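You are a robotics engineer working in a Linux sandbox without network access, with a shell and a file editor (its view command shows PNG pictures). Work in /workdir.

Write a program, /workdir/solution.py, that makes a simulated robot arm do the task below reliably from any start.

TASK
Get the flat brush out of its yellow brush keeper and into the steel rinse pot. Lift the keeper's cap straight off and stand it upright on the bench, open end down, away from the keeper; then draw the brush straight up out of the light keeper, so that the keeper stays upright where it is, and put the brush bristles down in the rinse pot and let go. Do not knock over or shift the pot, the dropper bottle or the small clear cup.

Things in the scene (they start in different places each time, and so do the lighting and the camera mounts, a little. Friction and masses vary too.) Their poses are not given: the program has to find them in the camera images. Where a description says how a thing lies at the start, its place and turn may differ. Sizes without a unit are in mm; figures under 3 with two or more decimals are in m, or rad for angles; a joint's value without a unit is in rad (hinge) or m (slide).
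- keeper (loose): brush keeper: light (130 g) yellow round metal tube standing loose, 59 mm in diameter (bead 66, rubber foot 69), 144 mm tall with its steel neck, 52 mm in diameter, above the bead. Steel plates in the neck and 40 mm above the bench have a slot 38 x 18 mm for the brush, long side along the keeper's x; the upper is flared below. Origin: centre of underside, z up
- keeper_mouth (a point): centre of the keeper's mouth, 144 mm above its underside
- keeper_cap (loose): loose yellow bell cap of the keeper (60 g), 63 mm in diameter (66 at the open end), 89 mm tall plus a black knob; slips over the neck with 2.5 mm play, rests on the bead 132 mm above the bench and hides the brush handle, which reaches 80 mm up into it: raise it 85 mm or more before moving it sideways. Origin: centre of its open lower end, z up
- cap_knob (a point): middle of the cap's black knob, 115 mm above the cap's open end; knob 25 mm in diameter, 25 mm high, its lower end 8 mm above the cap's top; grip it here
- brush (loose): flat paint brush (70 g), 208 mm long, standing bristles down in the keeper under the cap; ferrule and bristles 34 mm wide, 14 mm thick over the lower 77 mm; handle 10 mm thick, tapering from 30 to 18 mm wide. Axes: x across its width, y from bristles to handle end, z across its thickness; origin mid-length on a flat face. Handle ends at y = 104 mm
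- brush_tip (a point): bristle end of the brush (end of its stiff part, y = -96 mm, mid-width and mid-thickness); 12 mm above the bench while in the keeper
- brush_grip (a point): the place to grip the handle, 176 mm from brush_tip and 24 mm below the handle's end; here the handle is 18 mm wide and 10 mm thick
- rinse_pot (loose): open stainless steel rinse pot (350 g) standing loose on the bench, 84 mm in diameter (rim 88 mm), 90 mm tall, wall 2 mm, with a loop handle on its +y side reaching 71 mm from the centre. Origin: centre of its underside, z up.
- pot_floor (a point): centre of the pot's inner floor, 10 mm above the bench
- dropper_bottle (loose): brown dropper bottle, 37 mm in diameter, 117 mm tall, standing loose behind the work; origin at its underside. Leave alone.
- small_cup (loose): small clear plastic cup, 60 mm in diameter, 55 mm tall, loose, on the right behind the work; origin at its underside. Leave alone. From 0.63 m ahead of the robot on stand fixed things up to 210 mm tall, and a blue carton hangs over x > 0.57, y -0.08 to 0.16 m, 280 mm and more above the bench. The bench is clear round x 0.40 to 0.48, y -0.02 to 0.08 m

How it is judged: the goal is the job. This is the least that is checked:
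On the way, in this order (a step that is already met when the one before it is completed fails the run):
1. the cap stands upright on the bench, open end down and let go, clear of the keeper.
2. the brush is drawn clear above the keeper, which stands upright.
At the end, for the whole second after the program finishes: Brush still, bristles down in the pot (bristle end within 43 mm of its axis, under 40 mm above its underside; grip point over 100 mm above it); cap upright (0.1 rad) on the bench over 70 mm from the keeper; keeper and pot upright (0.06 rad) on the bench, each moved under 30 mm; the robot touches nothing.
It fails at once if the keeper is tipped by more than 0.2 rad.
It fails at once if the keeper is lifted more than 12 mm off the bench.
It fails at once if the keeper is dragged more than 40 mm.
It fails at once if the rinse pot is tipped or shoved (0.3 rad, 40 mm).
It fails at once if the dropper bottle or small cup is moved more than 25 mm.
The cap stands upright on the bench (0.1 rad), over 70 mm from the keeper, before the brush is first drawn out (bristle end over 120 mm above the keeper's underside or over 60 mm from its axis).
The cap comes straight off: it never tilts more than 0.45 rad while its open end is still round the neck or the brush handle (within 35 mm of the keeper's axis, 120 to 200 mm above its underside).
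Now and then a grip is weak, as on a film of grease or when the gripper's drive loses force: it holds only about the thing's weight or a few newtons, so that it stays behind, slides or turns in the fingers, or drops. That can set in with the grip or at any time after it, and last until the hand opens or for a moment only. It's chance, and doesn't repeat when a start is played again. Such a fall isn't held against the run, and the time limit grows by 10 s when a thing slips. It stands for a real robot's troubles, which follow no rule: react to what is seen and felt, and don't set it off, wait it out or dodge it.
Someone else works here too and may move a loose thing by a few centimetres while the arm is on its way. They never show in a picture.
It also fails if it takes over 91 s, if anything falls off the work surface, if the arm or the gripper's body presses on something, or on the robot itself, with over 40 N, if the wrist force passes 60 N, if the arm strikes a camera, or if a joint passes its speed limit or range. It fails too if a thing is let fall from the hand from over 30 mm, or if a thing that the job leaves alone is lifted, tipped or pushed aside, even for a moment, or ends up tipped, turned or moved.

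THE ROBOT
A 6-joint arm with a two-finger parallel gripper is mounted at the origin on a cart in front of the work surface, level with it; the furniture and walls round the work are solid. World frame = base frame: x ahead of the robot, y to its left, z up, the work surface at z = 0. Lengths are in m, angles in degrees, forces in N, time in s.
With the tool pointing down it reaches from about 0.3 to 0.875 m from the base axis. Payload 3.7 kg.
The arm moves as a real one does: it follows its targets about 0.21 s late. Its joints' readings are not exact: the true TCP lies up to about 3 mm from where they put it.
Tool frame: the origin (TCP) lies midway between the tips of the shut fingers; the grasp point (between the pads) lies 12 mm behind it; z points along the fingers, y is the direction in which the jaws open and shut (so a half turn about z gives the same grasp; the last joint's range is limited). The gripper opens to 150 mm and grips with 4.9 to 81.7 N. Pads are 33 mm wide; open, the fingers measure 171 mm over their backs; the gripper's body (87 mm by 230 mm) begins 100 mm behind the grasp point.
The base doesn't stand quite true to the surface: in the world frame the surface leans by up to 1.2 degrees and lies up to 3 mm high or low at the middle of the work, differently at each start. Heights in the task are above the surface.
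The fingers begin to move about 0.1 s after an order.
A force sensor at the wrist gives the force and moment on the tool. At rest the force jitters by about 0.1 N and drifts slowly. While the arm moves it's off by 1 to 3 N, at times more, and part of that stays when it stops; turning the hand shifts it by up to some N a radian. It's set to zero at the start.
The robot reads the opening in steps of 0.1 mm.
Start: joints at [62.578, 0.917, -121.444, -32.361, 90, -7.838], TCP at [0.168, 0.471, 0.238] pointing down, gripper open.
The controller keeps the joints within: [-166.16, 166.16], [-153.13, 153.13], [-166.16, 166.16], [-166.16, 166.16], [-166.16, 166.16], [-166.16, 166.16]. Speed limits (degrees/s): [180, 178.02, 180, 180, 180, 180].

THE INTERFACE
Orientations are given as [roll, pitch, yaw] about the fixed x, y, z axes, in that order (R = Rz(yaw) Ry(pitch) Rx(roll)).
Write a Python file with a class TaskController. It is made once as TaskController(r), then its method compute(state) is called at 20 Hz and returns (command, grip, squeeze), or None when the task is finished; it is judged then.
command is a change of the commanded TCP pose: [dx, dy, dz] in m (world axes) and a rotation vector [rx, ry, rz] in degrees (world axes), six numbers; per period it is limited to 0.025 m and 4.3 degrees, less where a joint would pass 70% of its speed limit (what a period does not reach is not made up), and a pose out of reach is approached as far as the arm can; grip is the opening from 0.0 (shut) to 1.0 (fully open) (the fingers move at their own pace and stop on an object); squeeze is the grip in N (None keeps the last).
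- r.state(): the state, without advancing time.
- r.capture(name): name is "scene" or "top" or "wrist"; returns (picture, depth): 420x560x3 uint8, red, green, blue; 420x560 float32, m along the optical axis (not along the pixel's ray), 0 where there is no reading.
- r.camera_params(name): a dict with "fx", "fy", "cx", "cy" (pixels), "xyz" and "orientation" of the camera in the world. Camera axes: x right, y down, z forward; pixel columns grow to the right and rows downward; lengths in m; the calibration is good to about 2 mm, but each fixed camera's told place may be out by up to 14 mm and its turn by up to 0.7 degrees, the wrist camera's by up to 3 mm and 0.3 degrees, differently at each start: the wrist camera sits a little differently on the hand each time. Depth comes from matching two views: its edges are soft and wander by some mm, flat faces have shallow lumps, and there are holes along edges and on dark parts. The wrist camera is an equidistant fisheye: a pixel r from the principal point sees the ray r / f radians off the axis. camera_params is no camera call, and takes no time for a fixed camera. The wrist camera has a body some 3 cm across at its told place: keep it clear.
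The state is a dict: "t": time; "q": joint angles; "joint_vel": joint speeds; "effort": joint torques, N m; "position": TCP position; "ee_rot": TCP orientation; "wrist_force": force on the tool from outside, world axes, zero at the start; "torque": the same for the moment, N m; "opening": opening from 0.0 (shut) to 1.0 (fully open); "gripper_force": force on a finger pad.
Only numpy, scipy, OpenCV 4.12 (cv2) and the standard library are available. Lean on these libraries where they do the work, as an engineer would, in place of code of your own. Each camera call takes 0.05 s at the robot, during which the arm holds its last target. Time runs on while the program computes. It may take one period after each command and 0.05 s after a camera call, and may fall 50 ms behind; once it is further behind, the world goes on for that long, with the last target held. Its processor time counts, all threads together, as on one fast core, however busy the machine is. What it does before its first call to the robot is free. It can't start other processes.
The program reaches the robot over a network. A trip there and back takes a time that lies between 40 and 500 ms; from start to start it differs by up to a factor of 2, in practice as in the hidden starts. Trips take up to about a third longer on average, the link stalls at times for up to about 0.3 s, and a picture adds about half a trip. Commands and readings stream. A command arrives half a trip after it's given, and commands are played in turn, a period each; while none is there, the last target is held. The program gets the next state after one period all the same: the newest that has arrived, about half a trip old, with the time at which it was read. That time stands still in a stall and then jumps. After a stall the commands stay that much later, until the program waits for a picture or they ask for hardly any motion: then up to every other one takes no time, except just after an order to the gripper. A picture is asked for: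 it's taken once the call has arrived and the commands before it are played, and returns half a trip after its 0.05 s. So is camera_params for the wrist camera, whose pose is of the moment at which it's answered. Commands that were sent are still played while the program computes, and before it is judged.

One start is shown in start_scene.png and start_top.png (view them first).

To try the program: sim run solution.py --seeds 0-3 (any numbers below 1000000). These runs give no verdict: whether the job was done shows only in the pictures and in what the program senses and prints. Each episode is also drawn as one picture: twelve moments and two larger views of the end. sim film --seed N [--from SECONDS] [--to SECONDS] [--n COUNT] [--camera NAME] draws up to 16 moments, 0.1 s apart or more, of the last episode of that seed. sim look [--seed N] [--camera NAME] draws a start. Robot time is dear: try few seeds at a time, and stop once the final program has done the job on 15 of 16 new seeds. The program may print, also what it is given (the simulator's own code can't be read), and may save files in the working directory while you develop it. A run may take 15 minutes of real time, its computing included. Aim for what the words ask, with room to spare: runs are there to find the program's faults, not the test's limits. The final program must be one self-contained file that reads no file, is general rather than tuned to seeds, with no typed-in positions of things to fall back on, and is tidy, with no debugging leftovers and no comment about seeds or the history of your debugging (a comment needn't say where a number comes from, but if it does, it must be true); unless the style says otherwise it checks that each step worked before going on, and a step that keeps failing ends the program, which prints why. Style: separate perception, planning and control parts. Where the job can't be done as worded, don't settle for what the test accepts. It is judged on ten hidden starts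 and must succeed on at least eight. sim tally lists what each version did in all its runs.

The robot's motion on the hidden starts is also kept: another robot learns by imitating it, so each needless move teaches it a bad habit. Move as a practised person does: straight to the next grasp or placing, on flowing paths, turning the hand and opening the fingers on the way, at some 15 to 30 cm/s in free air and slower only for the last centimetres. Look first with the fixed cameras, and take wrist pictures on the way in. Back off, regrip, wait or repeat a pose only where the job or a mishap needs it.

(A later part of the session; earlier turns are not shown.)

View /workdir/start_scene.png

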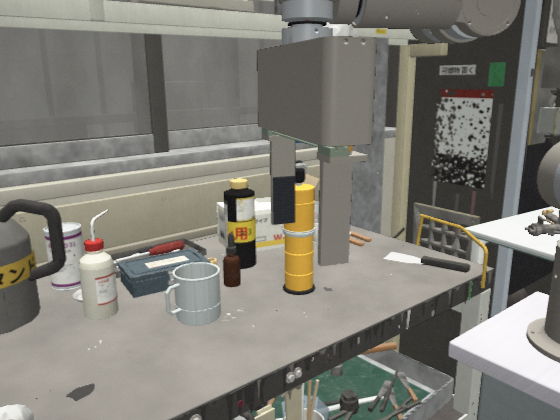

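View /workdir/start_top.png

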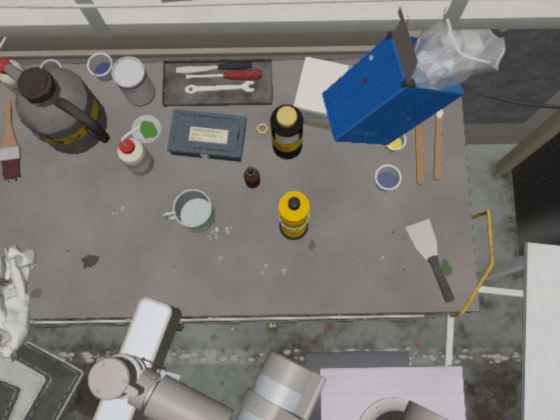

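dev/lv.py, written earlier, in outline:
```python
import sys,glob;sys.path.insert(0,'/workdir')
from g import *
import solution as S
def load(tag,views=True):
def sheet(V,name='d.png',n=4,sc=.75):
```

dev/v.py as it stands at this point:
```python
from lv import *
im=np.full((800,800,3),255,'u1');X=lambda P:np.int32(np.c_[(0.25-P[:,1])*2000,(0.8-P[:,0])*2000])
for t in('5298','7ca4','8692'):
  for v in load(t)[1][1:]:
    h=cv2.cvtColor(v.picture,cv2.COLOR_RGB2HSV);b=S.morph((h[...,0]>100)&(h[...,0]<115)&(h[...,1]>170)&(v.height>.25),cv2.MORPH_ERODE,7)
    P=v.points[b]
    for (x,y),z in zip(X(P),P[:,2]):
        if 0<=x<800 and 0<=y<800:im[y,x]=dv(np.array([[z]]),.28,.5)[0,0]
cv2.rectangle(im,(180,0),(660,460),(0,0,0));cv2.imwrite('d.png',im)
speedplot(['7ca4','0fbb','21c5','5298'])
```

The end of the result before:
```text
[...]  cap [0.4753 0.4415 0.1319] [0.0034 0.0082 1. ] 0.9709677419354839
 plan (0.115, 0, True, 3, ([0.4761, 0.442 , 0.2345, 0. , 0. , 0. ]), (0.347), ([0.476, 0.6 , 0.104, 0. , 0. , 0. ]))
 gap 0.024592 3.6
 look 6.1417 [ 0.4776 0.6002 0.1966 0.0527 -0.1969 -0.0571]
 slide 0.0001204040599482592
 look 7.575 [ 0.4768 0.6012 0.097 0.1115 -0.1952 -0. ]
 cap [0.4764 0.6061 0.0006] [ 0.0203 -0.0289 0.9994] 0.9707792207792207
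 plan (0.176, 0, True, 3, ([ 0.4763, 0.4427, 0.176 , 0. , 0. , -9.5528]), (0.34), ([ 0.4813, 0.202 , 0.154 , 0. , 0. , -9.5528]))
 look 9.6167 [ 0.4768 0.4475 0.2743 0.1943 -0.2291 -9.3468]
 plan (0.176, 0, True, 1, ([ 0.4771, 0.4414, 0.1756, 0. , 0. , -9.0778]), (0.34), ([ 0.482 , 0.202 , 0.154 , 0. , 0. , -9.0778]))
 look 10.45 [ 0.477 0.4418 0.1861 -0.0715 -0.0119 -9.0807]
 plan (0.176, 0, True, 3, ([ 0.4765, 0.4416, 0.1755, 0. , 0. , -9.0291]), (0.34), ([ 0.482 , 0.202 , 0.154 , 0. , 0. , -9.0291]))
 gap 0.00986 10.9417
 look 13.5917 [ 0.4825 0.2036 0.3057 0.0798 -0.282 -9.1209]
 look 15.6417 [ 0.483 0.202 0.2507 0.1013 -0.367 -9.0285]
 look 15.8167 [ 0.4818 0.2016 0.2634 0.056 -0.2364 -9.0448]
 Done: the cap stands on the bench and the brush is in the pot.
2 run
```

```bash
cd /workdir/dev; cat > v.py <<'E'
from lv import *
import io,contextlib,os
for f in sorted(glob.glob('logs/*.pkl')):
    V=load(os.path.basename(f)[:-4])[1];o=[];k=None
    for v in V[1:]:
        b=io.StringIO()
        with contextlib.redirect_stdout(b):
            if k is None:k=S.find_capped_keeper(V[0])
            kk=S.find_open_keeper(v,k);r=S.find_kept_brush(v,kk) if kk is not None else None
        if r:
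            y=[l for l in b.getvalue().split('\n') if 'yaw' in l][0].split();o.append((round(S.wrap(float(y[1]),180)),round(S.wrap(float(y[1])+float(y[2]),180))))
    if o:print(f[-8:-4],o)
E
python3 v.py
```

```bash
cd /workdir; cat solution.py | sed -n '1,330p'
```

```text
13ca [(-30, -32), (-29, -32), (-27, -31), (-29, -32), (-28, -32), (-29, -32)]
5840 [(-30, -32), (-84, 57), (-34, -35), (-29, -34), (-32, -34)]
93ed [(-18, -21), (-18, -24), (-23, -23)]
f72e [(-67, 80), (-30, -9), (-8, -9), (-14, -9), (-20, -11)]
0fbb [(-13, -11), (82, 78), (-15, -12), (-15, -13)]
232a [(-40, -37), (-85, 53), (-40, -37), (-39, -38)]
5298 [(2, -2), (-60, 87), (-6, -2), (-5, -4)]
7ca4 [(29, 37), (31, 38), (33, 37)]
21c5 [(-45, -36), (-42, -37), (-42, -37)]
5eca [(-42, -45), (-49, -46), (-49, -45)]
b9fa [(-31, -12), (-17, -14), (-17, -14)]
8692 [(-32, -30), (-31, -31), (-33, -30), (-32, -32)]
38ee [(-12, -21), (-14, -21), (-11, -21)]
d5cd [(10, 14), (-1, 14), (13, 14), (12, 14), (10, 14), (10, 14)]
e00e [(18, 10), (16, 10), (15, 10), (17, 9), (15, 11), (15, 11), (15, 11), (18, 11), (16, 11), (14, 8), (25, 10), (12, 11), (9, 10), (15, 10), (16, 9), (16, 9), (15, 9), (13, 10), (24, 10), (33, 10), (23, 11), (-39, -80)]
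ef90 [(-32, -18), (-30, -19), (-24, -18), (-41, -17), (-33, -18)]
b90d [(-11, -15), (-13, -17), (-14, -16)]
e30a [(13, 16), (14, 16), (11, 16)]
f39c [(-31, -26), (-35, -27), (-30, -27), (-28, -28)]
ffb2 [(-5, -11), (-15, -11), (-16, -11)]
035f [(10, 6), (11, 7), (10, 7), (11, 7), (8, 7)]
47a9 [(25, -1), (1, -1), (2, 0), (1, 0), (1, 0), (0, -1)]
1368 [(-15, -17), (-20, -17), (-19, -19)]
3e47 [(0, -10), (-10, -9), (-14, -9)]
```

```text
"""Uncap the brush keeper, draw the brush out and stand it in the rinse pot.

The top camera gives the layout; the wrist camera refines every grasp and
placing on the way in and checks the outcome. Cap and brush go through the
same cycle - find, pick, put, check - which starts again from whatever is seen
if a grip fails or a thing falls.

Positions are in the bench frame: the world frame, levelled so that z = 0 is
the work surface. A hand pose is [x, y, z, roll, pitch, yaw] in m and degrees;
zero angles point the fingers down with the wrist camera ahead.
"""
from dataclasses import dataclass, replace
from itertools import product

import cv2
import numpy as np
from scipy.interpolate import CubicHermiteSpline
from scipy.ndimage import map_coordinates
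from scipy.optimize import least_squares
from scipy.spatial import cKDTree
from scipy.spatial.transform import Rotation

cv2.setNumThreads(1)

# ---------------------------------------------------------------------------
# Sizes and shared geometry
# ---------------------------------------------------------------------------

PERIOD = 0.05
UP = np.array([0.0, 0.0, 1.0])
WORK_LOW, WORK_HIGH = np.array([0.29, -0.13]), np.array([0.625, 0.74])

SHOULDER_HEIGHT, SIDE_OFFSET = 0.2746, 0.0682
UPPER_ARM, FOREARM, WRIST_LINK, TOOL_LENGTH = 0.4156, 0.3268, 0.2126, 0.2768
MAX_OPENING, GRASP_DEPTH, PAD_HALF_WIDTH = 0.150, 0.012, 0.0165

KEEPER_RADIUS, KEEPER_HEIGHT, BEAD_RADIUS, BEAD_HEIGHT = 0.035, 0.144, 0.033, 0.132
CAP_RADIUS, CAP_LID, CAP_KNOB = 0.0315, 0.091, 0.115
BRUSH_LENGTH, BRUSH_GRIP, BRUSH_HEAD, BRUSH_SEAT = 0.200, 0.176, 0.077, 0.012
POT_RADIUS, POT_HEIGHT, POT_FLOOR, POT_HANDLE = 0.043, 0.090, 0.010, 0.071


@dataclass(frozen=True)
class Kind:
    """Sizes of one of the two things to be moved."""
    name: str
    length: float
    radius: float
    lying_height: float     # of its axis when it lies on the bench
    least_gap: float        # between the fingers while they hold it
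    grips: tuple            # (distance from its foot, finger opening); the first is the proper one

    @property
    def opening(self):
        return self.grips[0][1]


CAP = Kind("cap", CAP_KNOB + 0.0125, 0.033, 0.033, 0.016, ((CAP_KNOB, 0.066), (0.060, 0.095)))
BRUSH = Kind("brush", BRUSH_LENGTH, 0.017, 0.007, 0.005,
             ((BRUSH_GRIP, 0.050), (0.150, 0.050), (0.125, 0.050), (0.090, 0.055), (0.050, 0.060)))


@dataclass
class Thing:
    """The cap or the brush as seen."""
    kind: Kind
    foot: np.ndarray            # centre of the open end, or the bristle end
    axis: np.ndarray            # from the foot towards the end that is gripped
    flat: float | None = None   # yaw of the brush's width while it is in the keeper

    @property
    def top(self):
        return self.foot + self.kind.length * self.axis

    @property
    def spine(self):
        return np.linspace(self.foot, self.top, 12)

    @property
    def tilt(self):
        return np.degrees(np.arccos(np.clip(self.axis[2], -1, 1)))

    def lean(self, yaw):
        """Angle by which the axis leans towards the given yaw."""
        return np.degrees(np.arctan2(self.axis @ heading(yaw), self.axis[2]))


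class Failure(Exception):
    """The job cannot go on."""


def norm(v):
    return np.linalg.norm(v, axis=-1)


def unit(v):
    return v / norm(v)[..., None]


def apart(a, b):
    """Distance on the bench, heights aside."""
    return np.sqrt((a[..., 0] - float(b[0])) ** 2 + (a[..., 1] - float(b[1])) ** 2)


def at(xy, z):
    return np.array([xy[0], xy[1], z])


def heading(yaw):
    return np.array([np.cos(np.radians(yaw)), np.sin(np.radians(yaw)), 0.0])


def bearing(v):
    return np.degrees(np.arctan2(v[1], v[0]))


def wrap(angle, period=360.0):
    return (angle + period / 2) % period - period / 2


def euler(angles):
    return Rotation.from_euler("xyz", angles, degrees=True)


def hand_rotation(pose):
    return euler(pose[..., 3:] + [180.0, 0.0, 0.0])


def hand_pose(position, rotation, near_yaw):
    roll, pitch, yaw = rotation.as_euler("xyz", degrees=True)
    return np.r_[position, wrap(roll - 180), pitch, near_yaw + wrap(yaw - near_yaw)]


def in_work_area(points):
    x, y = points[..., 0], points[..., 1]
    return (x > WORK_LOW[0]) & (x < WORK_HIGH[0]) & (y > WORK_LOW[1]) & (y < WORK_HIGH[1])


def forward_kinematics(joints):
    """World position and rotation of the TCP."""
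    q1, q2, q3, q4, q5, q6 = np.radians(joints)
    turn = Rotation.from_euler("z", q1)
    pitches = np.array([q2, q2 - q3, q2 - q3 + q4])
    links = np.array([UPPER_ARM, FOREARM, WRIST_LINK])
    wrist = turn.apply([links @ np.sin(pitches), SIDE_OFFSET, SHOULDER_HEIGHT + links @ np.cos(pitches)])
    flange = Rotation.from_matrix([[0, -1, 0], [0, 0, -1], [1, 0, 0]])
    rotation = turn * Rotation.from_euler("YZY", [pitches[2], q5, -q6]) * flange
    return wrist + rotation.apply(TOOL_LENGTH * UP), rotation


class Bench:
    """The work surface's place in the world frame."""
    PIVOT = at((WORK_LOW + WORK_HIGH) / 2, 0.0)

    def __init__(self, plane=(0.0, 0.0, 0.0)):
        """plane: the slopes along x and y, and the height at PIVOT."""
        self.plane = np.array(plane)
        self.origin = self.PIVOT + plane[2] * UP
        self.tilt = Rotation.from_rotvec([plane[1], -plane[0], 0.0])

    def from_world(self, position, rotation):
        back = self.tilt.inv()
        return back.apply(position - self.origin) + self.PIVOT, back * rotation

    def to_world(self, position, rotation):
        return self.tilt.apply(position - self.PIVOT) + self.origin, self.tilt * rotation


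# ---------------------------------------------------------------------------
# Perception
# ---------------------------------------------------------------------------

CELL = 0.004
MAP_LOW = WORK_LOW - 0.12
MAP_SHAPE = tuple(np.ceil((WORK_HIGH + 0.12 - MAP_LOW) / CELL).astype(int))
MAP_XY = MAP_LOW + CELL * (np.moveaxis(np.indices(MAP_SHAPE), 0, -1) + 0.5)


class Lens:
    """Pinhole or equidistant fisheye projection."""

    def __init__(self, params, fisheye):
        self.focal = np.array([params["fx"], params["fy"]])
        self.centre = np.array([params["cx"], params["cy"]])
        self.fisheye = fisheye
        self.rays = self.ray(np.dstack(np.meshgrid(np.arange(560), np.arange(420)))).astype(np.float32)

    def ray(self, pixel):
        xy = (pixel - self.centre) / self.focal
        if self.fisheye:
            angle = np.hypot(xy[..., :1], xy[..., 1:]) + 1e-9
            xy = xy * np.tan(angle) / angle
        return np.concatenate([xy, np.ones_like(xy[..., :1])], axis=-1)

    def pixel(self, point):
        xy, z = point[..., :2], point[..., 2:]
        if self.fisheye:
            r = np.hypot(xy[..., :1], xy[..., 1:]) + 1e-9
            return self.centre + self.focal * xy * np.arctan2(r, z) / r
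        return self.centre + self.focal * xy / z


class View:
    """One picture, with a point in the bench frame for each pixel."""

    def __init__(self, lens, picture, depth, position, rotation, hand=None):
        self.lens, self.hand = lens, hand
        self.eye, self.axes = position, rotation.as_matrix()
        self.points = cv2.transform(lens.rays * depth[..., None], np.c_[self.axes, self.eye])
        self.height = np.where(depth > 0, self.points[..., 2], np.nan)
        self.on_bench = (depth > 0) & in_work_area(self.points)
        self.shade = log_grey(picture)
        hsv = cv2.cvtColor(picture, cv2.COLOR_RGB2HSV)
        self.yellow = cv2.inRange(hsv, (17, 105, 70), (35, 255, 255)) > 0
        self.brown = (cv2.inRange(hsv, (0, 60, 30), (10, 200, 255))
                      | cv2.inRange(hsv, (175, 60, 30), (180, 200, 255))) > 0

    def pixel(self, points):
        return self.lens.pixel((points - self.eye) @ self.axes)

    def shade_at(self, points):
        return sample(self.shade, self.pixel(points))

    def on_level(self, mask, z):
        """Where the rays of the masked pixels meet the height z."""
        ray = self.lens.rays[mask] @ self.axes.T
        return self.eye + ray * (z - self.eye[2]) / ray[:, 2:]

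    def height_map(self, low, high, mask=True):
        """Per map cell, the greatest height seen between low and high, else nan."""
        points = self.points[mask & (self.height > low) & (self.height < high)]
        cells = np.floor((points[:, :2] - MAP_LOW) / CELL).astype(int)
        inside = np.all((cells >= 0) & (cells < MAP_SHAPE), axis=1)
        heights = np.full(MAP_SHAPE, low, np.float32)
        np.maximum.at(heights, tuple(cells[inside].T), points[inside, 2])
        return np.where(heights > np.float32(low), heights, np.nan)


def sample(image, pixels):
    return map_coordinates(image, [pixels[..., 1], pixels[..., 0]], order=1, mode="nearest")


def log_grey(picture):
    grey = cv2.cvtColor(picture, cv2.COLOR_RGB2GRAY).astype(np.float32)
    return cv2.GaussianBlur(np.log(grey + 10), (0, 0), 0.7)


def grid(step, count, dimensions):
    ticks = step * np.arange(-count, count + 1)
    return np.stack(np.meshgrid(*[ticks] * dimensions, indexing="ij"), axis=-1).reshape(-1, dimensions)


def morph(mask, operation, size):
    return cv2.morphologyEx(mask.astype(np.uint8), operation, np.ones((size, size), np.uint8)) > 0


def blobs(mask, least_area):
    """The mask's connected parts, largest first."""
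    _, labels, stats, _ = cv2.connectedComponentsWithStats(mask.astype(np.uint8))
    areas = stats[1:, cv2.CC_STAT_AREA]
    return (labels == i + 1 for i in np.argsort(-areas) if areas[i] >= least_area)


def fit_bench(lens, depth, position, rotation):
    """The plane of the work surface in a depth picture, or None if too little shows."""
    z = depth[::4, ::4]
    points = rotation.apply(lens.rays[::4, ::4][z > 0] * z[z > 0, None]) + position
    points = points[in_work_area(points) & (np.abs(points[:, 2]) < 0.05)]
    if len(points) < 600:
        return None
    design = np.c_[points[:, :2] - Bench.PIVOT[:2], np.ones(len(points))]
    plane = np.array([0.0, 0.0, np.median(points[:, 2])])
    for band in (0.015, 0.008, 0.005, 0.004):
        flat = np.abs(design @ plane - points[:, 2]) < band
        plane = np.linalg.lstsq(design[flat], points[flat, 2], rcond=None)[0]
    return Bench(plane)


def calibrate_mount(lens, picture, position, rotation, opening):
    """The wrist camera's place on the hand, from the outline of the dark finger pads."""
    half, thickness, tip, heel = 0.0153, 0.0021, -0.002, -0.0635
    axes = rotation.as_matrix()
    outline, normals = [], []
    for side in (-1, 1):
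        face = side * (opening / 2 + 0.0007)
        back = face + side * thickness
        middle = lens.pixel((np.array([0, face, (tip + heel) / 2]) - position) @ axes)
        for start, end in (((-half, face, tip), (half, face, tip)), ((-half, face, tip), (-half, face, heel)),
                           ((half, back, tip), (half, back, heel)), ((-half, back, heel), (half, back, heel))):
            edge = np.linspace(start, end, 14)[1:-1]
            pixels = lens.pixel((edge - position) @ axes)
            normal = unit(np.gradient(pixels, axis=0)[:, ::-1] * [1, -1])
            outline.append(edge)
            normals.append(normal * np.sign(np.sum((pixels - middle) * normal, axis=1, keepdims=True)))
    outline, normals, shade = np.vstack(outline), np.vstack(normals), log_grey(picture)
    for shifts in (grid(0.001, 4, 3), grid(0.00025, 3, 3)):
        pixels = lens.pixel((outline - (position + shifts)[:, None]) @ axes)
        contrast = np.tanh(2 * (sample(shade, pixels + normals) - sample(shade, pixels - normals)))
        position = position + shifts[np.argmax(contrast.mean(axis=1))]
    return position


def find_ring(view, heights, radius, hollow, near):
    """Centre and score of the best ring of points in a height band."""
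    reach = 18
    r = norm(grid(CELL, reach, 2)).reshape(2 * reach + 1, -1)
    wall, outside = np.abs(r - radius) < 0.005, np.abs(r - radius - 0.024) < 0.008
    kernel = wall / wall.sum() - outside / outside.sum() - (r < hollow) / max(np.sum(r < hollow), 1)
    score = cv2.filter2D(np.isfinite(view.height_map(*heights)).astype(np.float32), -1, kernel)
    score[~in_work_area(MAP_XY) if near is None else apart(MAP_XY, near) > 0.10] = -1
    best = np.unravel_index(np.argmax(score), MAP_SHAPE)
    return MAP_XY[best], score[best]


def snap_circle(view, centre, z, bright, dark, step):
    """Shift level circles until the picture is lighter at the radius bright than at the radii dark."""
    spokes = np.array([heading(angle) for angle in range(0, 360, 10)])
    for shifts in (grid(step, 7, 2), grid(step / 3, 2, 2)):
        centres = at(centre, z) + np.c_[shifts, np.zeros(len(shifts))]
        ring, *beside = (view.shade_at(centres[:, None] + radius * spokes) for radius in (bright, *dark))
        contrast = np.tanh(3 * (ring - beside)).mean(axis=(0, 2))
        centre = centres[np.argmax(contrast), :2]
    return centre, contrast.max()


def find_pot(view, near=None):
    centre, score = find_ring(view, (0.025, POT_HEIGHT + 0.01), POT_RADIUS - 0.003, 0.018, near)
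    if score < 0.25:
        return None
    centre, contrast = snap_circle(view, centre, POT_HEIGHT, POT_RADIUS, (POT_RADIUS - 0.005, POT_RADIUS + 0.005), 0.002)
```

```bash
cd /workdir/dev; cat > v.py <<'E'
from lv import *
import io,contextlib,os
def cue(view,keeper):
    offsets=S.grid(0.0007,30,2);px=view.pixel(S.at(keeper,.14)+np.c_[offsets,np.zeros(len(offsets))])
    handle=S.sample(S.morph(view.brown,cv2.MORPH_DILATE,5).astype('f4'),px)>0
    ax,ay=np.gradient(S.sample(view.shade,px).reshape(61,61));e=(ax+1j*ay).ravel()[(S.norm(offsets)<.02)&~handle]
    return -np.sum(e*e)/np.sum(abs(e)**2)
for f in sorted(glob.glob('logs/*.pkl')):
    V=load(os.path.basename(f)[:-4])[1];o=[];k=S.find_capped_keeper(V[0]);hs=[];rs=[]
    for v in V[1:12]:
        with contextlib.redirect_stdout(io.StringIO()):
            kk=S.find_open_keeper(v,k);r=S.find_kept_brush(v,kk) if kk is not None else None
        if r:
            rs.append((cue(v,kk),r.flat));h=cv2.cvtColor(v.picture,cv2.COLOR_RGB2HSV);hs.append(np.median(h[(S.apart(v.points,kk)<.008)&(abs(v.height-.212)<.003)],0))
    h=cv2.cvtColor(V[2].picture,cv2.COLOR_RGB2HSV);v=V[2];lid=np.median(h[(abs(v.height-.223)<.003)&(S.apart(v.points,k)<.06)],0);bench=np.percentile(h[v.on_bench&(abs(v.height)<.003)],[50,99],axis=0)[:,:2].ravel()
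    fing=np.percentile(h[230:300][(v.height>.245)[230:300]&(S.apart(v.points,v.hand)>.025)[230:300]][:,1],90)
    t=np.median([S.wrap(b,180) for a,b in rs]) if rs else 0
    print(f[-8:-4],'lid',lid,'bench',bench,'fing',fing,'handle',np.min(hs,0) if hs else None,np.max(hs,0)[0] if hs else None,[round(float((a*np.exp(-2j*np.radians(t))).real),2) for a,b in rs])
E
python3 v.py
```

```bash
cd /workdir; sed -n '330,560p' solution.py; echo ......; sed -n '/^# Control/,$p' solution.py | head -150
```

```text
13ca lid [ 22. 159. 231.] bench [19. 14. 26. 18.] fing 24.0 handle [  4.5 122.  111. ] 5.0 [-0.09, -0.13, -0.11, -0.13, -0.1, -0.09]
5840 lid [ 23.  159.  241.5] bench [22. 21. 27. 25.] fing 33.0 handle [nan nan nan] nan [0.63, 0.75, 0.14, 0.93]
93ed lid [ 23. 161. 239.] bench [19. 16. 26. 20.] fing 42.0 handle [  5. 135. 119.] 5.0 [0.16, 0.65, 0.78]
f72e lid [ 23. 161. 238.] bench [15. 15. 23. 18.] fing 40.0 handle [nan nan nan] nan [0.03]
0fbb lid [ 23. 157. 239.] bench [21. 14. 30. 24.] fing 48.0 handle [nan nan nan] nan [0.46, 0.36, 0.82, 0.83]
232a lid [ 24. 156. 242.] bench [17. 15. 25. 23.] fing 47.0 handle [nan nan nan] nan [0.76, 0.79, 0.79, 0.76]
5298 lid [ 23. 160. 229.] bench [45.  4. 75.  8.] fing 35.0 handle [nan nan nan] nan [0.26, 0.97, 0.82, 0.78]
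7ca4 lid [ 21. 162. 220.] bench [19. 17. 26. 24.] fing 44.0 handle [  4. 110.  94.] 5.0 [0.67, 0.76, 0.81]
21c5 lid [ 24. 158. 243.] bench [21. 20. 27. 24.] fing 34.0 handle [  5. 137. 100.] 5.0 [-0.04, 0.83, 0.85]
5eca lid [ 25. 157. 240.] bench [23.  7. 40. 12.] fing 39.0 handle [  5. 132. 126.] 5.0 [0.4, 0.79, 0.85]
b9fa lid [ 21. 161. 228.] bench [24. 14. 35. 19.] fing 28.0 handle [  5. 116.  60.] 5.0 [0.14, 0.92, 0.89]
8692 lid [ 23. 160. 239.] bench [21. 12. 30. 15.] fing 41.0 handle [nan nan nan] nan [0.57, 0.53, 0.83, 0.78]
38ee lid [ 23. 159. 243.] bench [21. 24. 26. 28.] fing 33.0 handle [  5. 136. 117.] 5.0 [0.17, 0.17, 0.14]
d5cd lid [ 23. 161. 235.] bench [23.  8. 38. 11.] fing 34.0 handle [  5. 134. 115.] 5.0 [-0.06, -0.1, -0.04, -0.02, 0.67, 0.82]
e00e lid [ 23. 162. 227.] bench [19. 14. 26. 18.] fing 39.0 handle [  5. 137. 126.] 5.0 [0.05, 0.01, 0.04, 0.02, 0.0, 0.03, 0.01, 0.03, 0.0]
ef90 lid [ 21. 166. 204.] bench [18.  9. 30. 13.] fing 41.0 handle [  4. 132. 111.] 5.0 [0.69, 0.7, 0.92, 0.4, 0.76]
b90d lid [ 23. 158. 246.] bench [17. 12. 26. 15.] fing 40.0 handle [  5. 133. 101.] 5.0 [-0.06, 0.81, 0.79]
e30a lid [ 20. 166. 230.] bench [19. 16. 26. 20.] fing 43.0 handle [  5. 131. 120.] 5.0 [-0.15, 0.85, 0.83]
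f39c lid [ 21. 167. 207.] bench [19. 19. 26. 23.] fing 49.0 handle [  5. 133. 102.] 5.0 [0.03, -0.01, 0.87, 0.84]
ffb2 lid [ 20. 168. 215.] bench [24. 13. 30. 17.] fing 40.0 handle [  5. 137.  95.] 5.0 [-0.18, 0.83, 0.88]
035f lid [ 25. 157. 240.] bench [21. 10. 30. 14.] fing 34.0 handle [  5. 135. 101.] 5.0 [-0.04, -0.03, -0.06, -0.05, 0.07]
47a9 lid [ 24. 158. 233.] bench [40.  6. 60. 10.] fing 44.0 handle [  5. 130.  86.] 5.0 [0.01, -0.09, -0.08, 0.45, 0.05, 0.25]
1368 lid [ 22. 162. 231.] bench [18. 17. 23. 20.] fing 47.0 handle [  5. 134. 120.] 5.0 [-0.28, 0.77, 0.85]
3e47 lid [ 23. 161. 239.] bench [18. 22. 22. 26.] fing 46.0 handle [  5. 138.  95.] 5.0 [-0.16, 0.75, 0.73]
numpy/_core/fromnumeric.py:3860: RuntimeWarning: Mean of empty slice.
  return _methods._mean(a, axis=axis, dtype=dtype,
numpy/_core/_methods.py:136: RuntimeWarning: invalid value encountered in divide
  ret = um.true_divide(
```

```text
    centre, contrast = snap_circle(view, centre, POT_HEIGHT, POT_RADIUS, (POT_RADIUS - 0.005, POT_RADIUS + 0.005), 0.002)
    print("   pot", centre, score, contrast)
    return centre if score + 2 * contrast > 0.75 else None


def find_open_keeper(view, near):
    centre, score = find_ring(view, (BEAD_HEIGHT - 0.015, KEEPER_HEIGHT + 0.008), BEAD_RADIUS - 0.006, 0.0, near)
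    if score < 0.45:
        return None
    centre, contrast = snap_circle(view, centre, BEAD_HEIGHT, BEAD_RADIUS - 0.002, (BEAD_RADIUS + 0.001,), 0.001)
    print("   keeper", centre, score, contrast)
    return centre if contrast > 0.3 else None


def find_capped_keeper(view):
    lid = next(blobs(view.yellow & view.on_bench & (np.abs(view.height - BEAD_HEIGHT - CAP_LID) < 0.025), 80), None)
    return None if lid is None else np.median(view.points[lid], axis=0)[:2].astype(float)


def find_relief(view, keeper, pot, thing=None):
    """Height map of whatever else is on the bench, nan where it does not show."""
    tall = view.yellow & (apart(view.points, keeper) < 0.06) | (view.height > 0.25)
    heights = view.height_map(-0.02, 0.25, ~morph(tall, cv2.MORPH_DILATE, 15))
    known = (apart(MAP_XY, keeper) < KEEPER_RADIUS + 0.025) | (apart(MAP_XY, pot) < POT_RADIUS + 0.015)
    if thing is not None:
        for point in thing.spine:
            known |= (apart(MAP_XY, point) < thing.kind.radius + 0.015) & (heights < point[2] + thing.kind.radius + 0.02)
    heights[known | (MAP_XY[..., 0] < WORK_LOW[0] + 0.05)] = 0.0
    return heights


def fit_cap(points, lid, axis):
    """Fit a closed cylinder to points; returns the cap and the share of points on it."""
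    across = np.linalg.svd(axis[None])[2][1:]

    def distance(x):
        direction = unit(axis + x[3:] @ across)
        offsets = points - lid - x[:3]
        along = offsets @ direction
        out = np.c_[norm(offsets - along[:, None] * direction) - CAP_RADIUS, np.abs(along + CAP_LID / 2) - CAP_LID / 2]
        return norm(np.maximum(out, 0)) + np.minimum(out.max(axis=1), 0)

    fit = least_squares(distance, np.zeros(5), loss="soft_l1", f_scale=0.002,
                        x_scale=[1, 1, 1, 20, 20], ftol=1e-2, max_nfev=15)
    axis = unit(axis + fit.x[3:] @ across)
    lid = lid + fit.x[:3]
    if axis[2] < 0.5:   # seen from the side, only the end of the yellow tells where the lid is
        lid = lid + axis * min(np.percentile((points - lid) @ axis, 98) + 0.003, 0.0)
    return Thing(CAP, lid - CAP_LID * axis, axis), np.mean(np.abs(fit.fun) < 0.005)


def centre_on_knob(view, cap):
    """An upright cap, placed by the dark patch that its knob makes on its lid."""
    lid = view.yellow & (np.abs(view.height - cap.foot[2] - CAP_LID) < 0.008) & (apart(view.points, cap.top) < 0.04)
    if lid.sum() < 200:
        return cap
    hull = cv2.convexHull(cv2.findNonZero(lid.astype(np.uint8)))
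    inside = cv2.fillConvexPoly(np.zeros(lid.shape, np.uint8), hull, 1) > 0
    z = np.median(view.height[lid]) - CAP_LID
    for patch in blobs(morph(inside & ~view.yellow, cv2.MORPH_OPEN, 5), 100):
        knob = view.on_level(patch, z + CAP_KNOB).mean(axis=0)
        if apart(knob, cap.top) < 0.008:
            return Thing(CAP, at(knob, z), UP)
    return Thing(CAP, at(cap.foot + CAP_LID * cap.axis, z), UP)


def has_knob(view, cap, blob):
    """Whether something dark and solid is where the cap's knob would be."""
    centres = cap.foot + cap.axis * np.linspace(CAP_KNOB - 0.005, CAP_KNOB + 0.005, 3)[:, None]
    column, row = np.maximum(view.pixel(centres[1]), 12).astype(int)
    around = view.points[row - 12:row + 13, column - 12:column + 13]
    dark = view.shade_at(centres).mean() < np.median(view.shade[blob]) - 0.55
    return dark and np.sum(norm(around - centres[1]) < 0.02) > 20


def find_cap(view, keeper):
    """The cap in any attitude: on the keeper, standing or lying."""
    body = (apart(view.points, keeper) < KEEPER_RADIUS + 0.008) & (view.height < BEAD_HEIGHT + 0.005)
    mask = morph(view.yellow, cv2.MORPH_ERODE, 3) & ~body & (view.height > -0.01) & (view.height < 0.33)
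    for blob in blobs(morph(mask, cv2.MORPH_CLOSE, 3), 200):
        if view.on_bench[blob].mean() < 0.5:
            continue
        points = view.points[blob & mask].astype(float)
        summit = np.percentile(points[:, 2], 90)
        points = points[points[:, 2] > summit - CAP_LID + 0.005]
        points = points[::max(1, len(points) // 300)]
        middle = np.median(points, axis=0)
        guesses = [(at(middle, summit), UP)] if summit > 0.075 else []
        guesses += [(at(middle, summit - CAP_RADIUS) + CAP_LID / 2 * heading(yaw), heading(yaw))
                    for yaw in range(0, 360, 60)]
        for guess in guesses:
            cap, share = fit_cap(points, *guess)
            if share > 0.85 and cap.tilt < 105 and has_knob(view, cap, blob):
                print("   cap", cap.foot, cap.axis, share)
                return centre_on_knob(view, cap) if cap.tilt < 6 else cap
    return None


def find_cap_slide(view, foot):
    """How far the held cap hangs below where its foot is expected; zero if its lid does not show."""
    lid = foot + CAP_LID * UP
    points = view.points[morph(view.yellow, cv2.MORPH_ERODE, 3) & np.isfinite(view.height)]
    points = points[norm(points - lid) < 0.05]
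    return lid[2] - np.percentile(points[:, 2], 75) if len(points) > 100 else 0.0


def slot_yaw(view, keeper, rough):
    """Refine the brush's yaw by the straight edges of the slot plates."""
    offsets = grid(0.0007, 30, 2)
    spots = at(keeper, KEEPER_HEIGHT - 0.004) + np.c_[offsets, np.zeros(len(offsets))]
    pixels = view.pixel(spots)
    handle = sample(morph(view.brown, cv2.MORPH_DILATE, 5).astype(np.float32), pixels) > 0
    along_x, along_y = np.gradient(sample(view.shade, pixels).reshape(61, 61))
    edges = (along_x + 1j * along_y).ravel()[(norm(offsets) < 0.020) & ~handle]
    yaw = np.degrees(np.angle(np.sum(np.abs(edges) ** 2 * np.exp(4j * np.angle(edges))))) / 4
    change = wrap(yaw - rough, 90)
    print("   yaw", rough, change)
    return rough + change if abs(change) < 15 else rough


def find_kept_brush(view, keeper):
    """The brush standing in the keeper, from the lighter end face of its handle."""
    handle = view.brown & (apart(view.points, keeper) < 0.04) & (view.height > 0.19) & (view.height < 0.30)
    if handle.sum() < 25:
        return None
    z = np.percentile(view.height[handle], 85)
    patch = next(blobs(view.brown & morph(handle & (view.height > z - 0.012), cv2.MORPH_DILATE, 7), 1))
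    shades = view.shade[patch]
    lit = next(blobs(patch & (view.shade > np.mean(np.percentile(shades, [10, 90]))), 10), None)
    if lit is None:
        return None
    face = view.on_level(lit, z)
    top = face.mean(axis=0)
    rough = bearing(np.linalg.svd(face - top, full_matrices=False)[2][0])
    if apart(top, keeper) < 0.003:
        top, axis = at((top[:2] + keeper) / 2, z), UP
    else:
        axis = unit(top - at(keeper, max(0.04, z - BRUSH_LENGTH)))
    print("   handle", top, len(face))
    return Thing(BRUSH, top - BRUSH_LENGTH * axis, axis, slot_yaw(view, keeper, rough))


def find_loose_brush(view):
    """The brush outside the keeper, from the line of its brown handle."""
    mask = view.brown & view.on_bench & (view.height < 0.24)
    for blob in blobs(morph(mask, cv2.MORPH_CLOSE, 5), 60):
        points = view.points[blob & mask].astype(float)
        centre = points.mean(axis=0)
        axis = np.linalg.svd(points - centre, full_matrices=False)[2][0]
        along = (points - centre) @ axis
        aside = norm(points - centre - along[:, None] * axis)
        low, high = np.percentile(along, [1, 99])
        print("   brown", centre, axis, high - low, np.percentile(aside, 80))
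        if not 0.095 < high - low < 0.16 or np.percentile(aside, 80) > 0.015:
            continue
        if abs(axis[2]) > 0.3:
            forward = axis[2] > 0
        else:
            raised = view.points[view.on_bench & (view.height > 0.005)]
            heads = [np.sum(norm(raised - centre - end * axis) < 0.02) for end in (low - 0.03, high + 0.03)]
            forward = heads[0] > heads[1]
        top, axis = (centre + high * axis, axis) if forward else (centre + low * axis, -axis)
        return Thing(BRUSH, top - BRUSH_LENGTH * axis, axis)
    return None


def find_potted_brush(view, pot):
    """The brush standing or leaning in the pot: its handle rises out of the rim."""
    mask = view.brown & (apart(view.points, pot) < 0.13) & (view.height > 0.06) & (view.height < 0.23)
    for blob in blobs(morph(mask, cv2.MORPH_CLOSE, 5), 30):
        points = view.points[blob & mask].astype(float)
        low, high = np.percentile(points[:, 2], [5, 90])
        root, top = points[points[:, 2] <= low].mean(axis=0), points[points[:, 2] >= high].mean(axis=0)
        print("   potted", root, top, apart(root, pot))
        if top[2] > 0.14 and apart(root, pot) < POT_RADIUS + 0.005:
            axis = unit(top - root)
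            return Thing(BRUSH, top - BRUSH_LENGTH * axis, axis)
    return None


class Cameras:
    """Takes pictures and works out where they were taken from."""

    def __init__(self, robot):
        self.robot = robot
        params = robot.camera_params("wrist")
        picture, depth = robot.capture("wrist")
        state = robot.state()
        hand = euler(state["ee_rot"])
        self.lens = Lens(params, fisheye=True)
        self.mount_turn = hand.inv() * euler(params["orientation"])
        self.mount = calibrate_mount(self.lens, picture, hand.inv().apply(params["xyz"] - state["position"]),
                                     self.mount_turn, state["opening"] * MAX_OPENING)
        print("mount", 1000 * (self.mount - hand.inv().apply(params["xyz"] - state["position"])))
        self.bench, self.bench_weight = Bench(), 0.0
        self.measure_bench(depth, state["position"], hand, travel=0.0)

    def measure_bench(self, depth, position, rotation, travel):
        """Average a picture's bench into the bench frame, the less the further the hand moved meanwhile."""
        seen = fit_bench(self.lens, depth, position + rotation.apply(self.mount), rotation * self.mount_turn)
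        if seen is None:
            return self.bench
        weight = (0.002 + 0.15 * travel) ** -2
        self.bench_weight += weight
        self.bench = Bench(self.bench.plane + (seen.plane - self.bench.plane) * weight / self.bench_weight)
        return seen

    def top(self):
        params = self.robot.camera_params("top")
        lens, pose = Lens(params, fisheye=False), (np.array(params["xyz"]), euler(params["orientation"]))
        picture, depth = self.robot.capture("top")
        bench = fit_bench(lens, depth, *pose)
        if bench is None:
            raise Failure("the top camera does not show the bench")
        return View(lens, picture, depth, *bench.from_world(*pose))

    def wrist(self):
        """A picture from the hand, which may be moving."""
        before = self.robot.state()
        picture, depth = self.robot.capture("wrist")
        after = self.robot.state()
        position, rotation = forward_kinematics(self.joints_at_exposure(before, after))
        seen = self.measure_bench(depth, position, rotation, norm(after["position"] - before["position"]))
        # The hand's height is told better by the bench below it than by the picture's timing.
        below = at(position, 0.0), rotation
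        position = position + UP * (seen.from_world(*below)[0][2] - self.bench.from_world(*below)[0][2])
        position, rotation = self.bench.from_world(position, rotation)
        return View(self.lens, picture, depth, position + rotation.apply(self.mount), rotation * self.mount_turn,
                    hand_pose(position, rotation, 0.0))

    @staticmethod
......
# Control
# ---------------------------------------------------------------------------

FREE_SPEED, DRAW_SPEED, CLOSE_SPEED, TOUCH_SPEED = 0.26, 0.18, 0.14, 0.07
YAW_SPEED, TILT_SPEED = 70.0, 35.0
RAMP = 0.3
HURRY = 1.7     # strokes run this much faster round a picture, to make up for the commands it holds back
SQUEEZE, LEVER_SQUEEZE = 15.0, 45.0
CONTACT_FORCE = 7.0


class Stroke:
    """A straight move with smooth ends. Strokes add up, so overlapping ones round their corner."""

    def __init__(self, change, speed):
        cruise = max(norm(change[:3]) / speed, abs(change[5]) / YAW_SPEED, norm(change[3:5]) / TILT_SPEED)
        if abs(change[4]) > 15:
            cruise = max(cruise, norm(change[3:]) / (1.3 * TILT_SPEED))
        self.change, self.clock = change, 0.0
        self.ramp = np.clip(cruise, 0.12, RAMP)
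        self.cruise = max(cruise, self.ramp)

    def time_left(self):
        return self.cruise + self.ramp - self.clock

    def done(self):
        def run_up(t):
            u = min(max(t / self.ramp, 0.0), 1.0)
            return self.ramp * (u ** 3 - u ** 4 / 2) + max(t - self.ramp, 0.0)

        return self.change * (run_up(self.clock) - run_up(self.clock - self.cruise)) / self.cruise


class Arm:
    """Turns strokes and gripper orders into commands. Its generators yield once a period."""

    def __init__(self, state):
        self.state, self.bench = state, Bench()
        self.sent = np.array(state["position"]), euler(state["ee_rot"])
        self.origin = self.goal = hand_pose(*self.sent, 0.0)
        self.strokes, self.hurried = [], 0
        self.opening, self.squeeze = MAX_OPENING, SQUEEZE

    def use_bench(self, bench):
        """Change frames without moving."""
        old, new = (hand_pose(*frame.from_world(*self.sent), self.goal[5]) for frame in (self.bench, bench))
        self.bench, self.origin, self.goal = bench, self.origin + new - old, self.goal + new - old

    def measured(self):
        return hand_pose(*self.bench.from_world(self.state["position"], euler(self.state["ee_rot"])), self.goal[5])

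    def gap(self):
        return self.state["opening"] * MAX_OPENING

    def move(self, pose, speed=FREE_SPEED):
        change = pose - self.goal
        if norm(change[:3]) > 1e-4 or norm(change[3:]) > 0.05:
            self.strokes.append(Stroke(change, speed))
            self.goal = pose

    def commanded(self):
        return self.origin + sum(stroke.done() for stroke in self.strokes)

    def halt(self):
        self.origin = self.goal = self.commanded()
        self.strokes = []

    def time_left(self):
        return max([stroke.time_left() for stroke in self.strokes], default=0.0)

    def command(self):
        for stroke in self.strokes:
            stroke.clock += PERIOD * (HURRY if self.hurried else 1.0)
        self.hurried = max(self.hurried - 1, 0)
        if self.time_left() <= 0:
            self.halt()
        pose = self.commanded()
        position, rotation = self.bench.to_world(pose[:3], hand_rotation(pose))
        shift, turn = position - self.sent[0], (rotation * self.sent[1].inv()).as_rotvec(degrees=True)
        share = 1 / max(1.0, norm(shift) / 0.02, norm(turn) / 4.2)
        shift, turn = share * shift, share * turn
        self.sent = self.sent[0] + shift, Rotation.from_rotvec(turn, degrees=True) * self.sent[1]
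        return np.r_[shift, turn], self.opening / MAX_OPENING, self.squeeze

    def run(self, overlap=0.0, unless=lambda: False):
        """Play the strokes until overlap seconds are left. Halts and returns False if unless() holds."""
        while self.time_left() > overlap:
            yield
            if unless():
                self.halt()
                return False
        return True

    def settle(self, tolerance, unless=lambda: False):
        """Play the strokes and wait for the hand itself to arrive."""
        if not (yield from self.run(unless=unless)):
            return False
        for _ in range(20):
            if norm(self.measured()[:3] - self.goal[:3]) < tolerance:
                break
            yield
            if unless():
                return False
        return True

    def follow(self, route, overlap=0.0, unless=lambda: False, last_speed=FREE_SPEED):
        """Pass through the poses without stopping."""
        for pose in route:
            if not (yield from self.run(RAMP, unless)):
                return False
            self.move(pose, last_speed if pose is route[-1] else FREE_SPEED)
        return (yield from self.run(overlap, unless))

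    def contact(self):
        """A test for a push on the hand that was not there when it was made."""
        resting = np.array(self.state["wrist_force"])
        return lambda: norm(self.state["wrist_force"] - resting) > CONTACT_FORCE

    def close(self, squeeze):
        start = last = self.gap()
        self.opening, self.squeeze = 0.0, squeeze
        read_at = self.state["t"]
        for _ in range(40):
            yield
            fresh = self.state["t"] > read_at + PERIOD / 2
            stopped = fresh and self.gap() < start - 0.005 and last - self.gap() < 0.0003
            if stopped or self.state["gripper_force"] > 0.8 * squeeze:
                return
            if fresh:
                last, read_at = self.gap(), self.state["t"]

    def open(self, opening, until_gap):
        self.opening = opening
        for _ in range(40):
            yield
            if self.gap() > until_gap:
                return


# ---------------------------------------------------------------------------
# The job
# ---------------------------------------------------------------------------

ATTEMPTS = 5
LOOKOUT_HEIGHT = 0.265


class TaskController:
    def __init__(self, robot):
        self.robot = robot
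```

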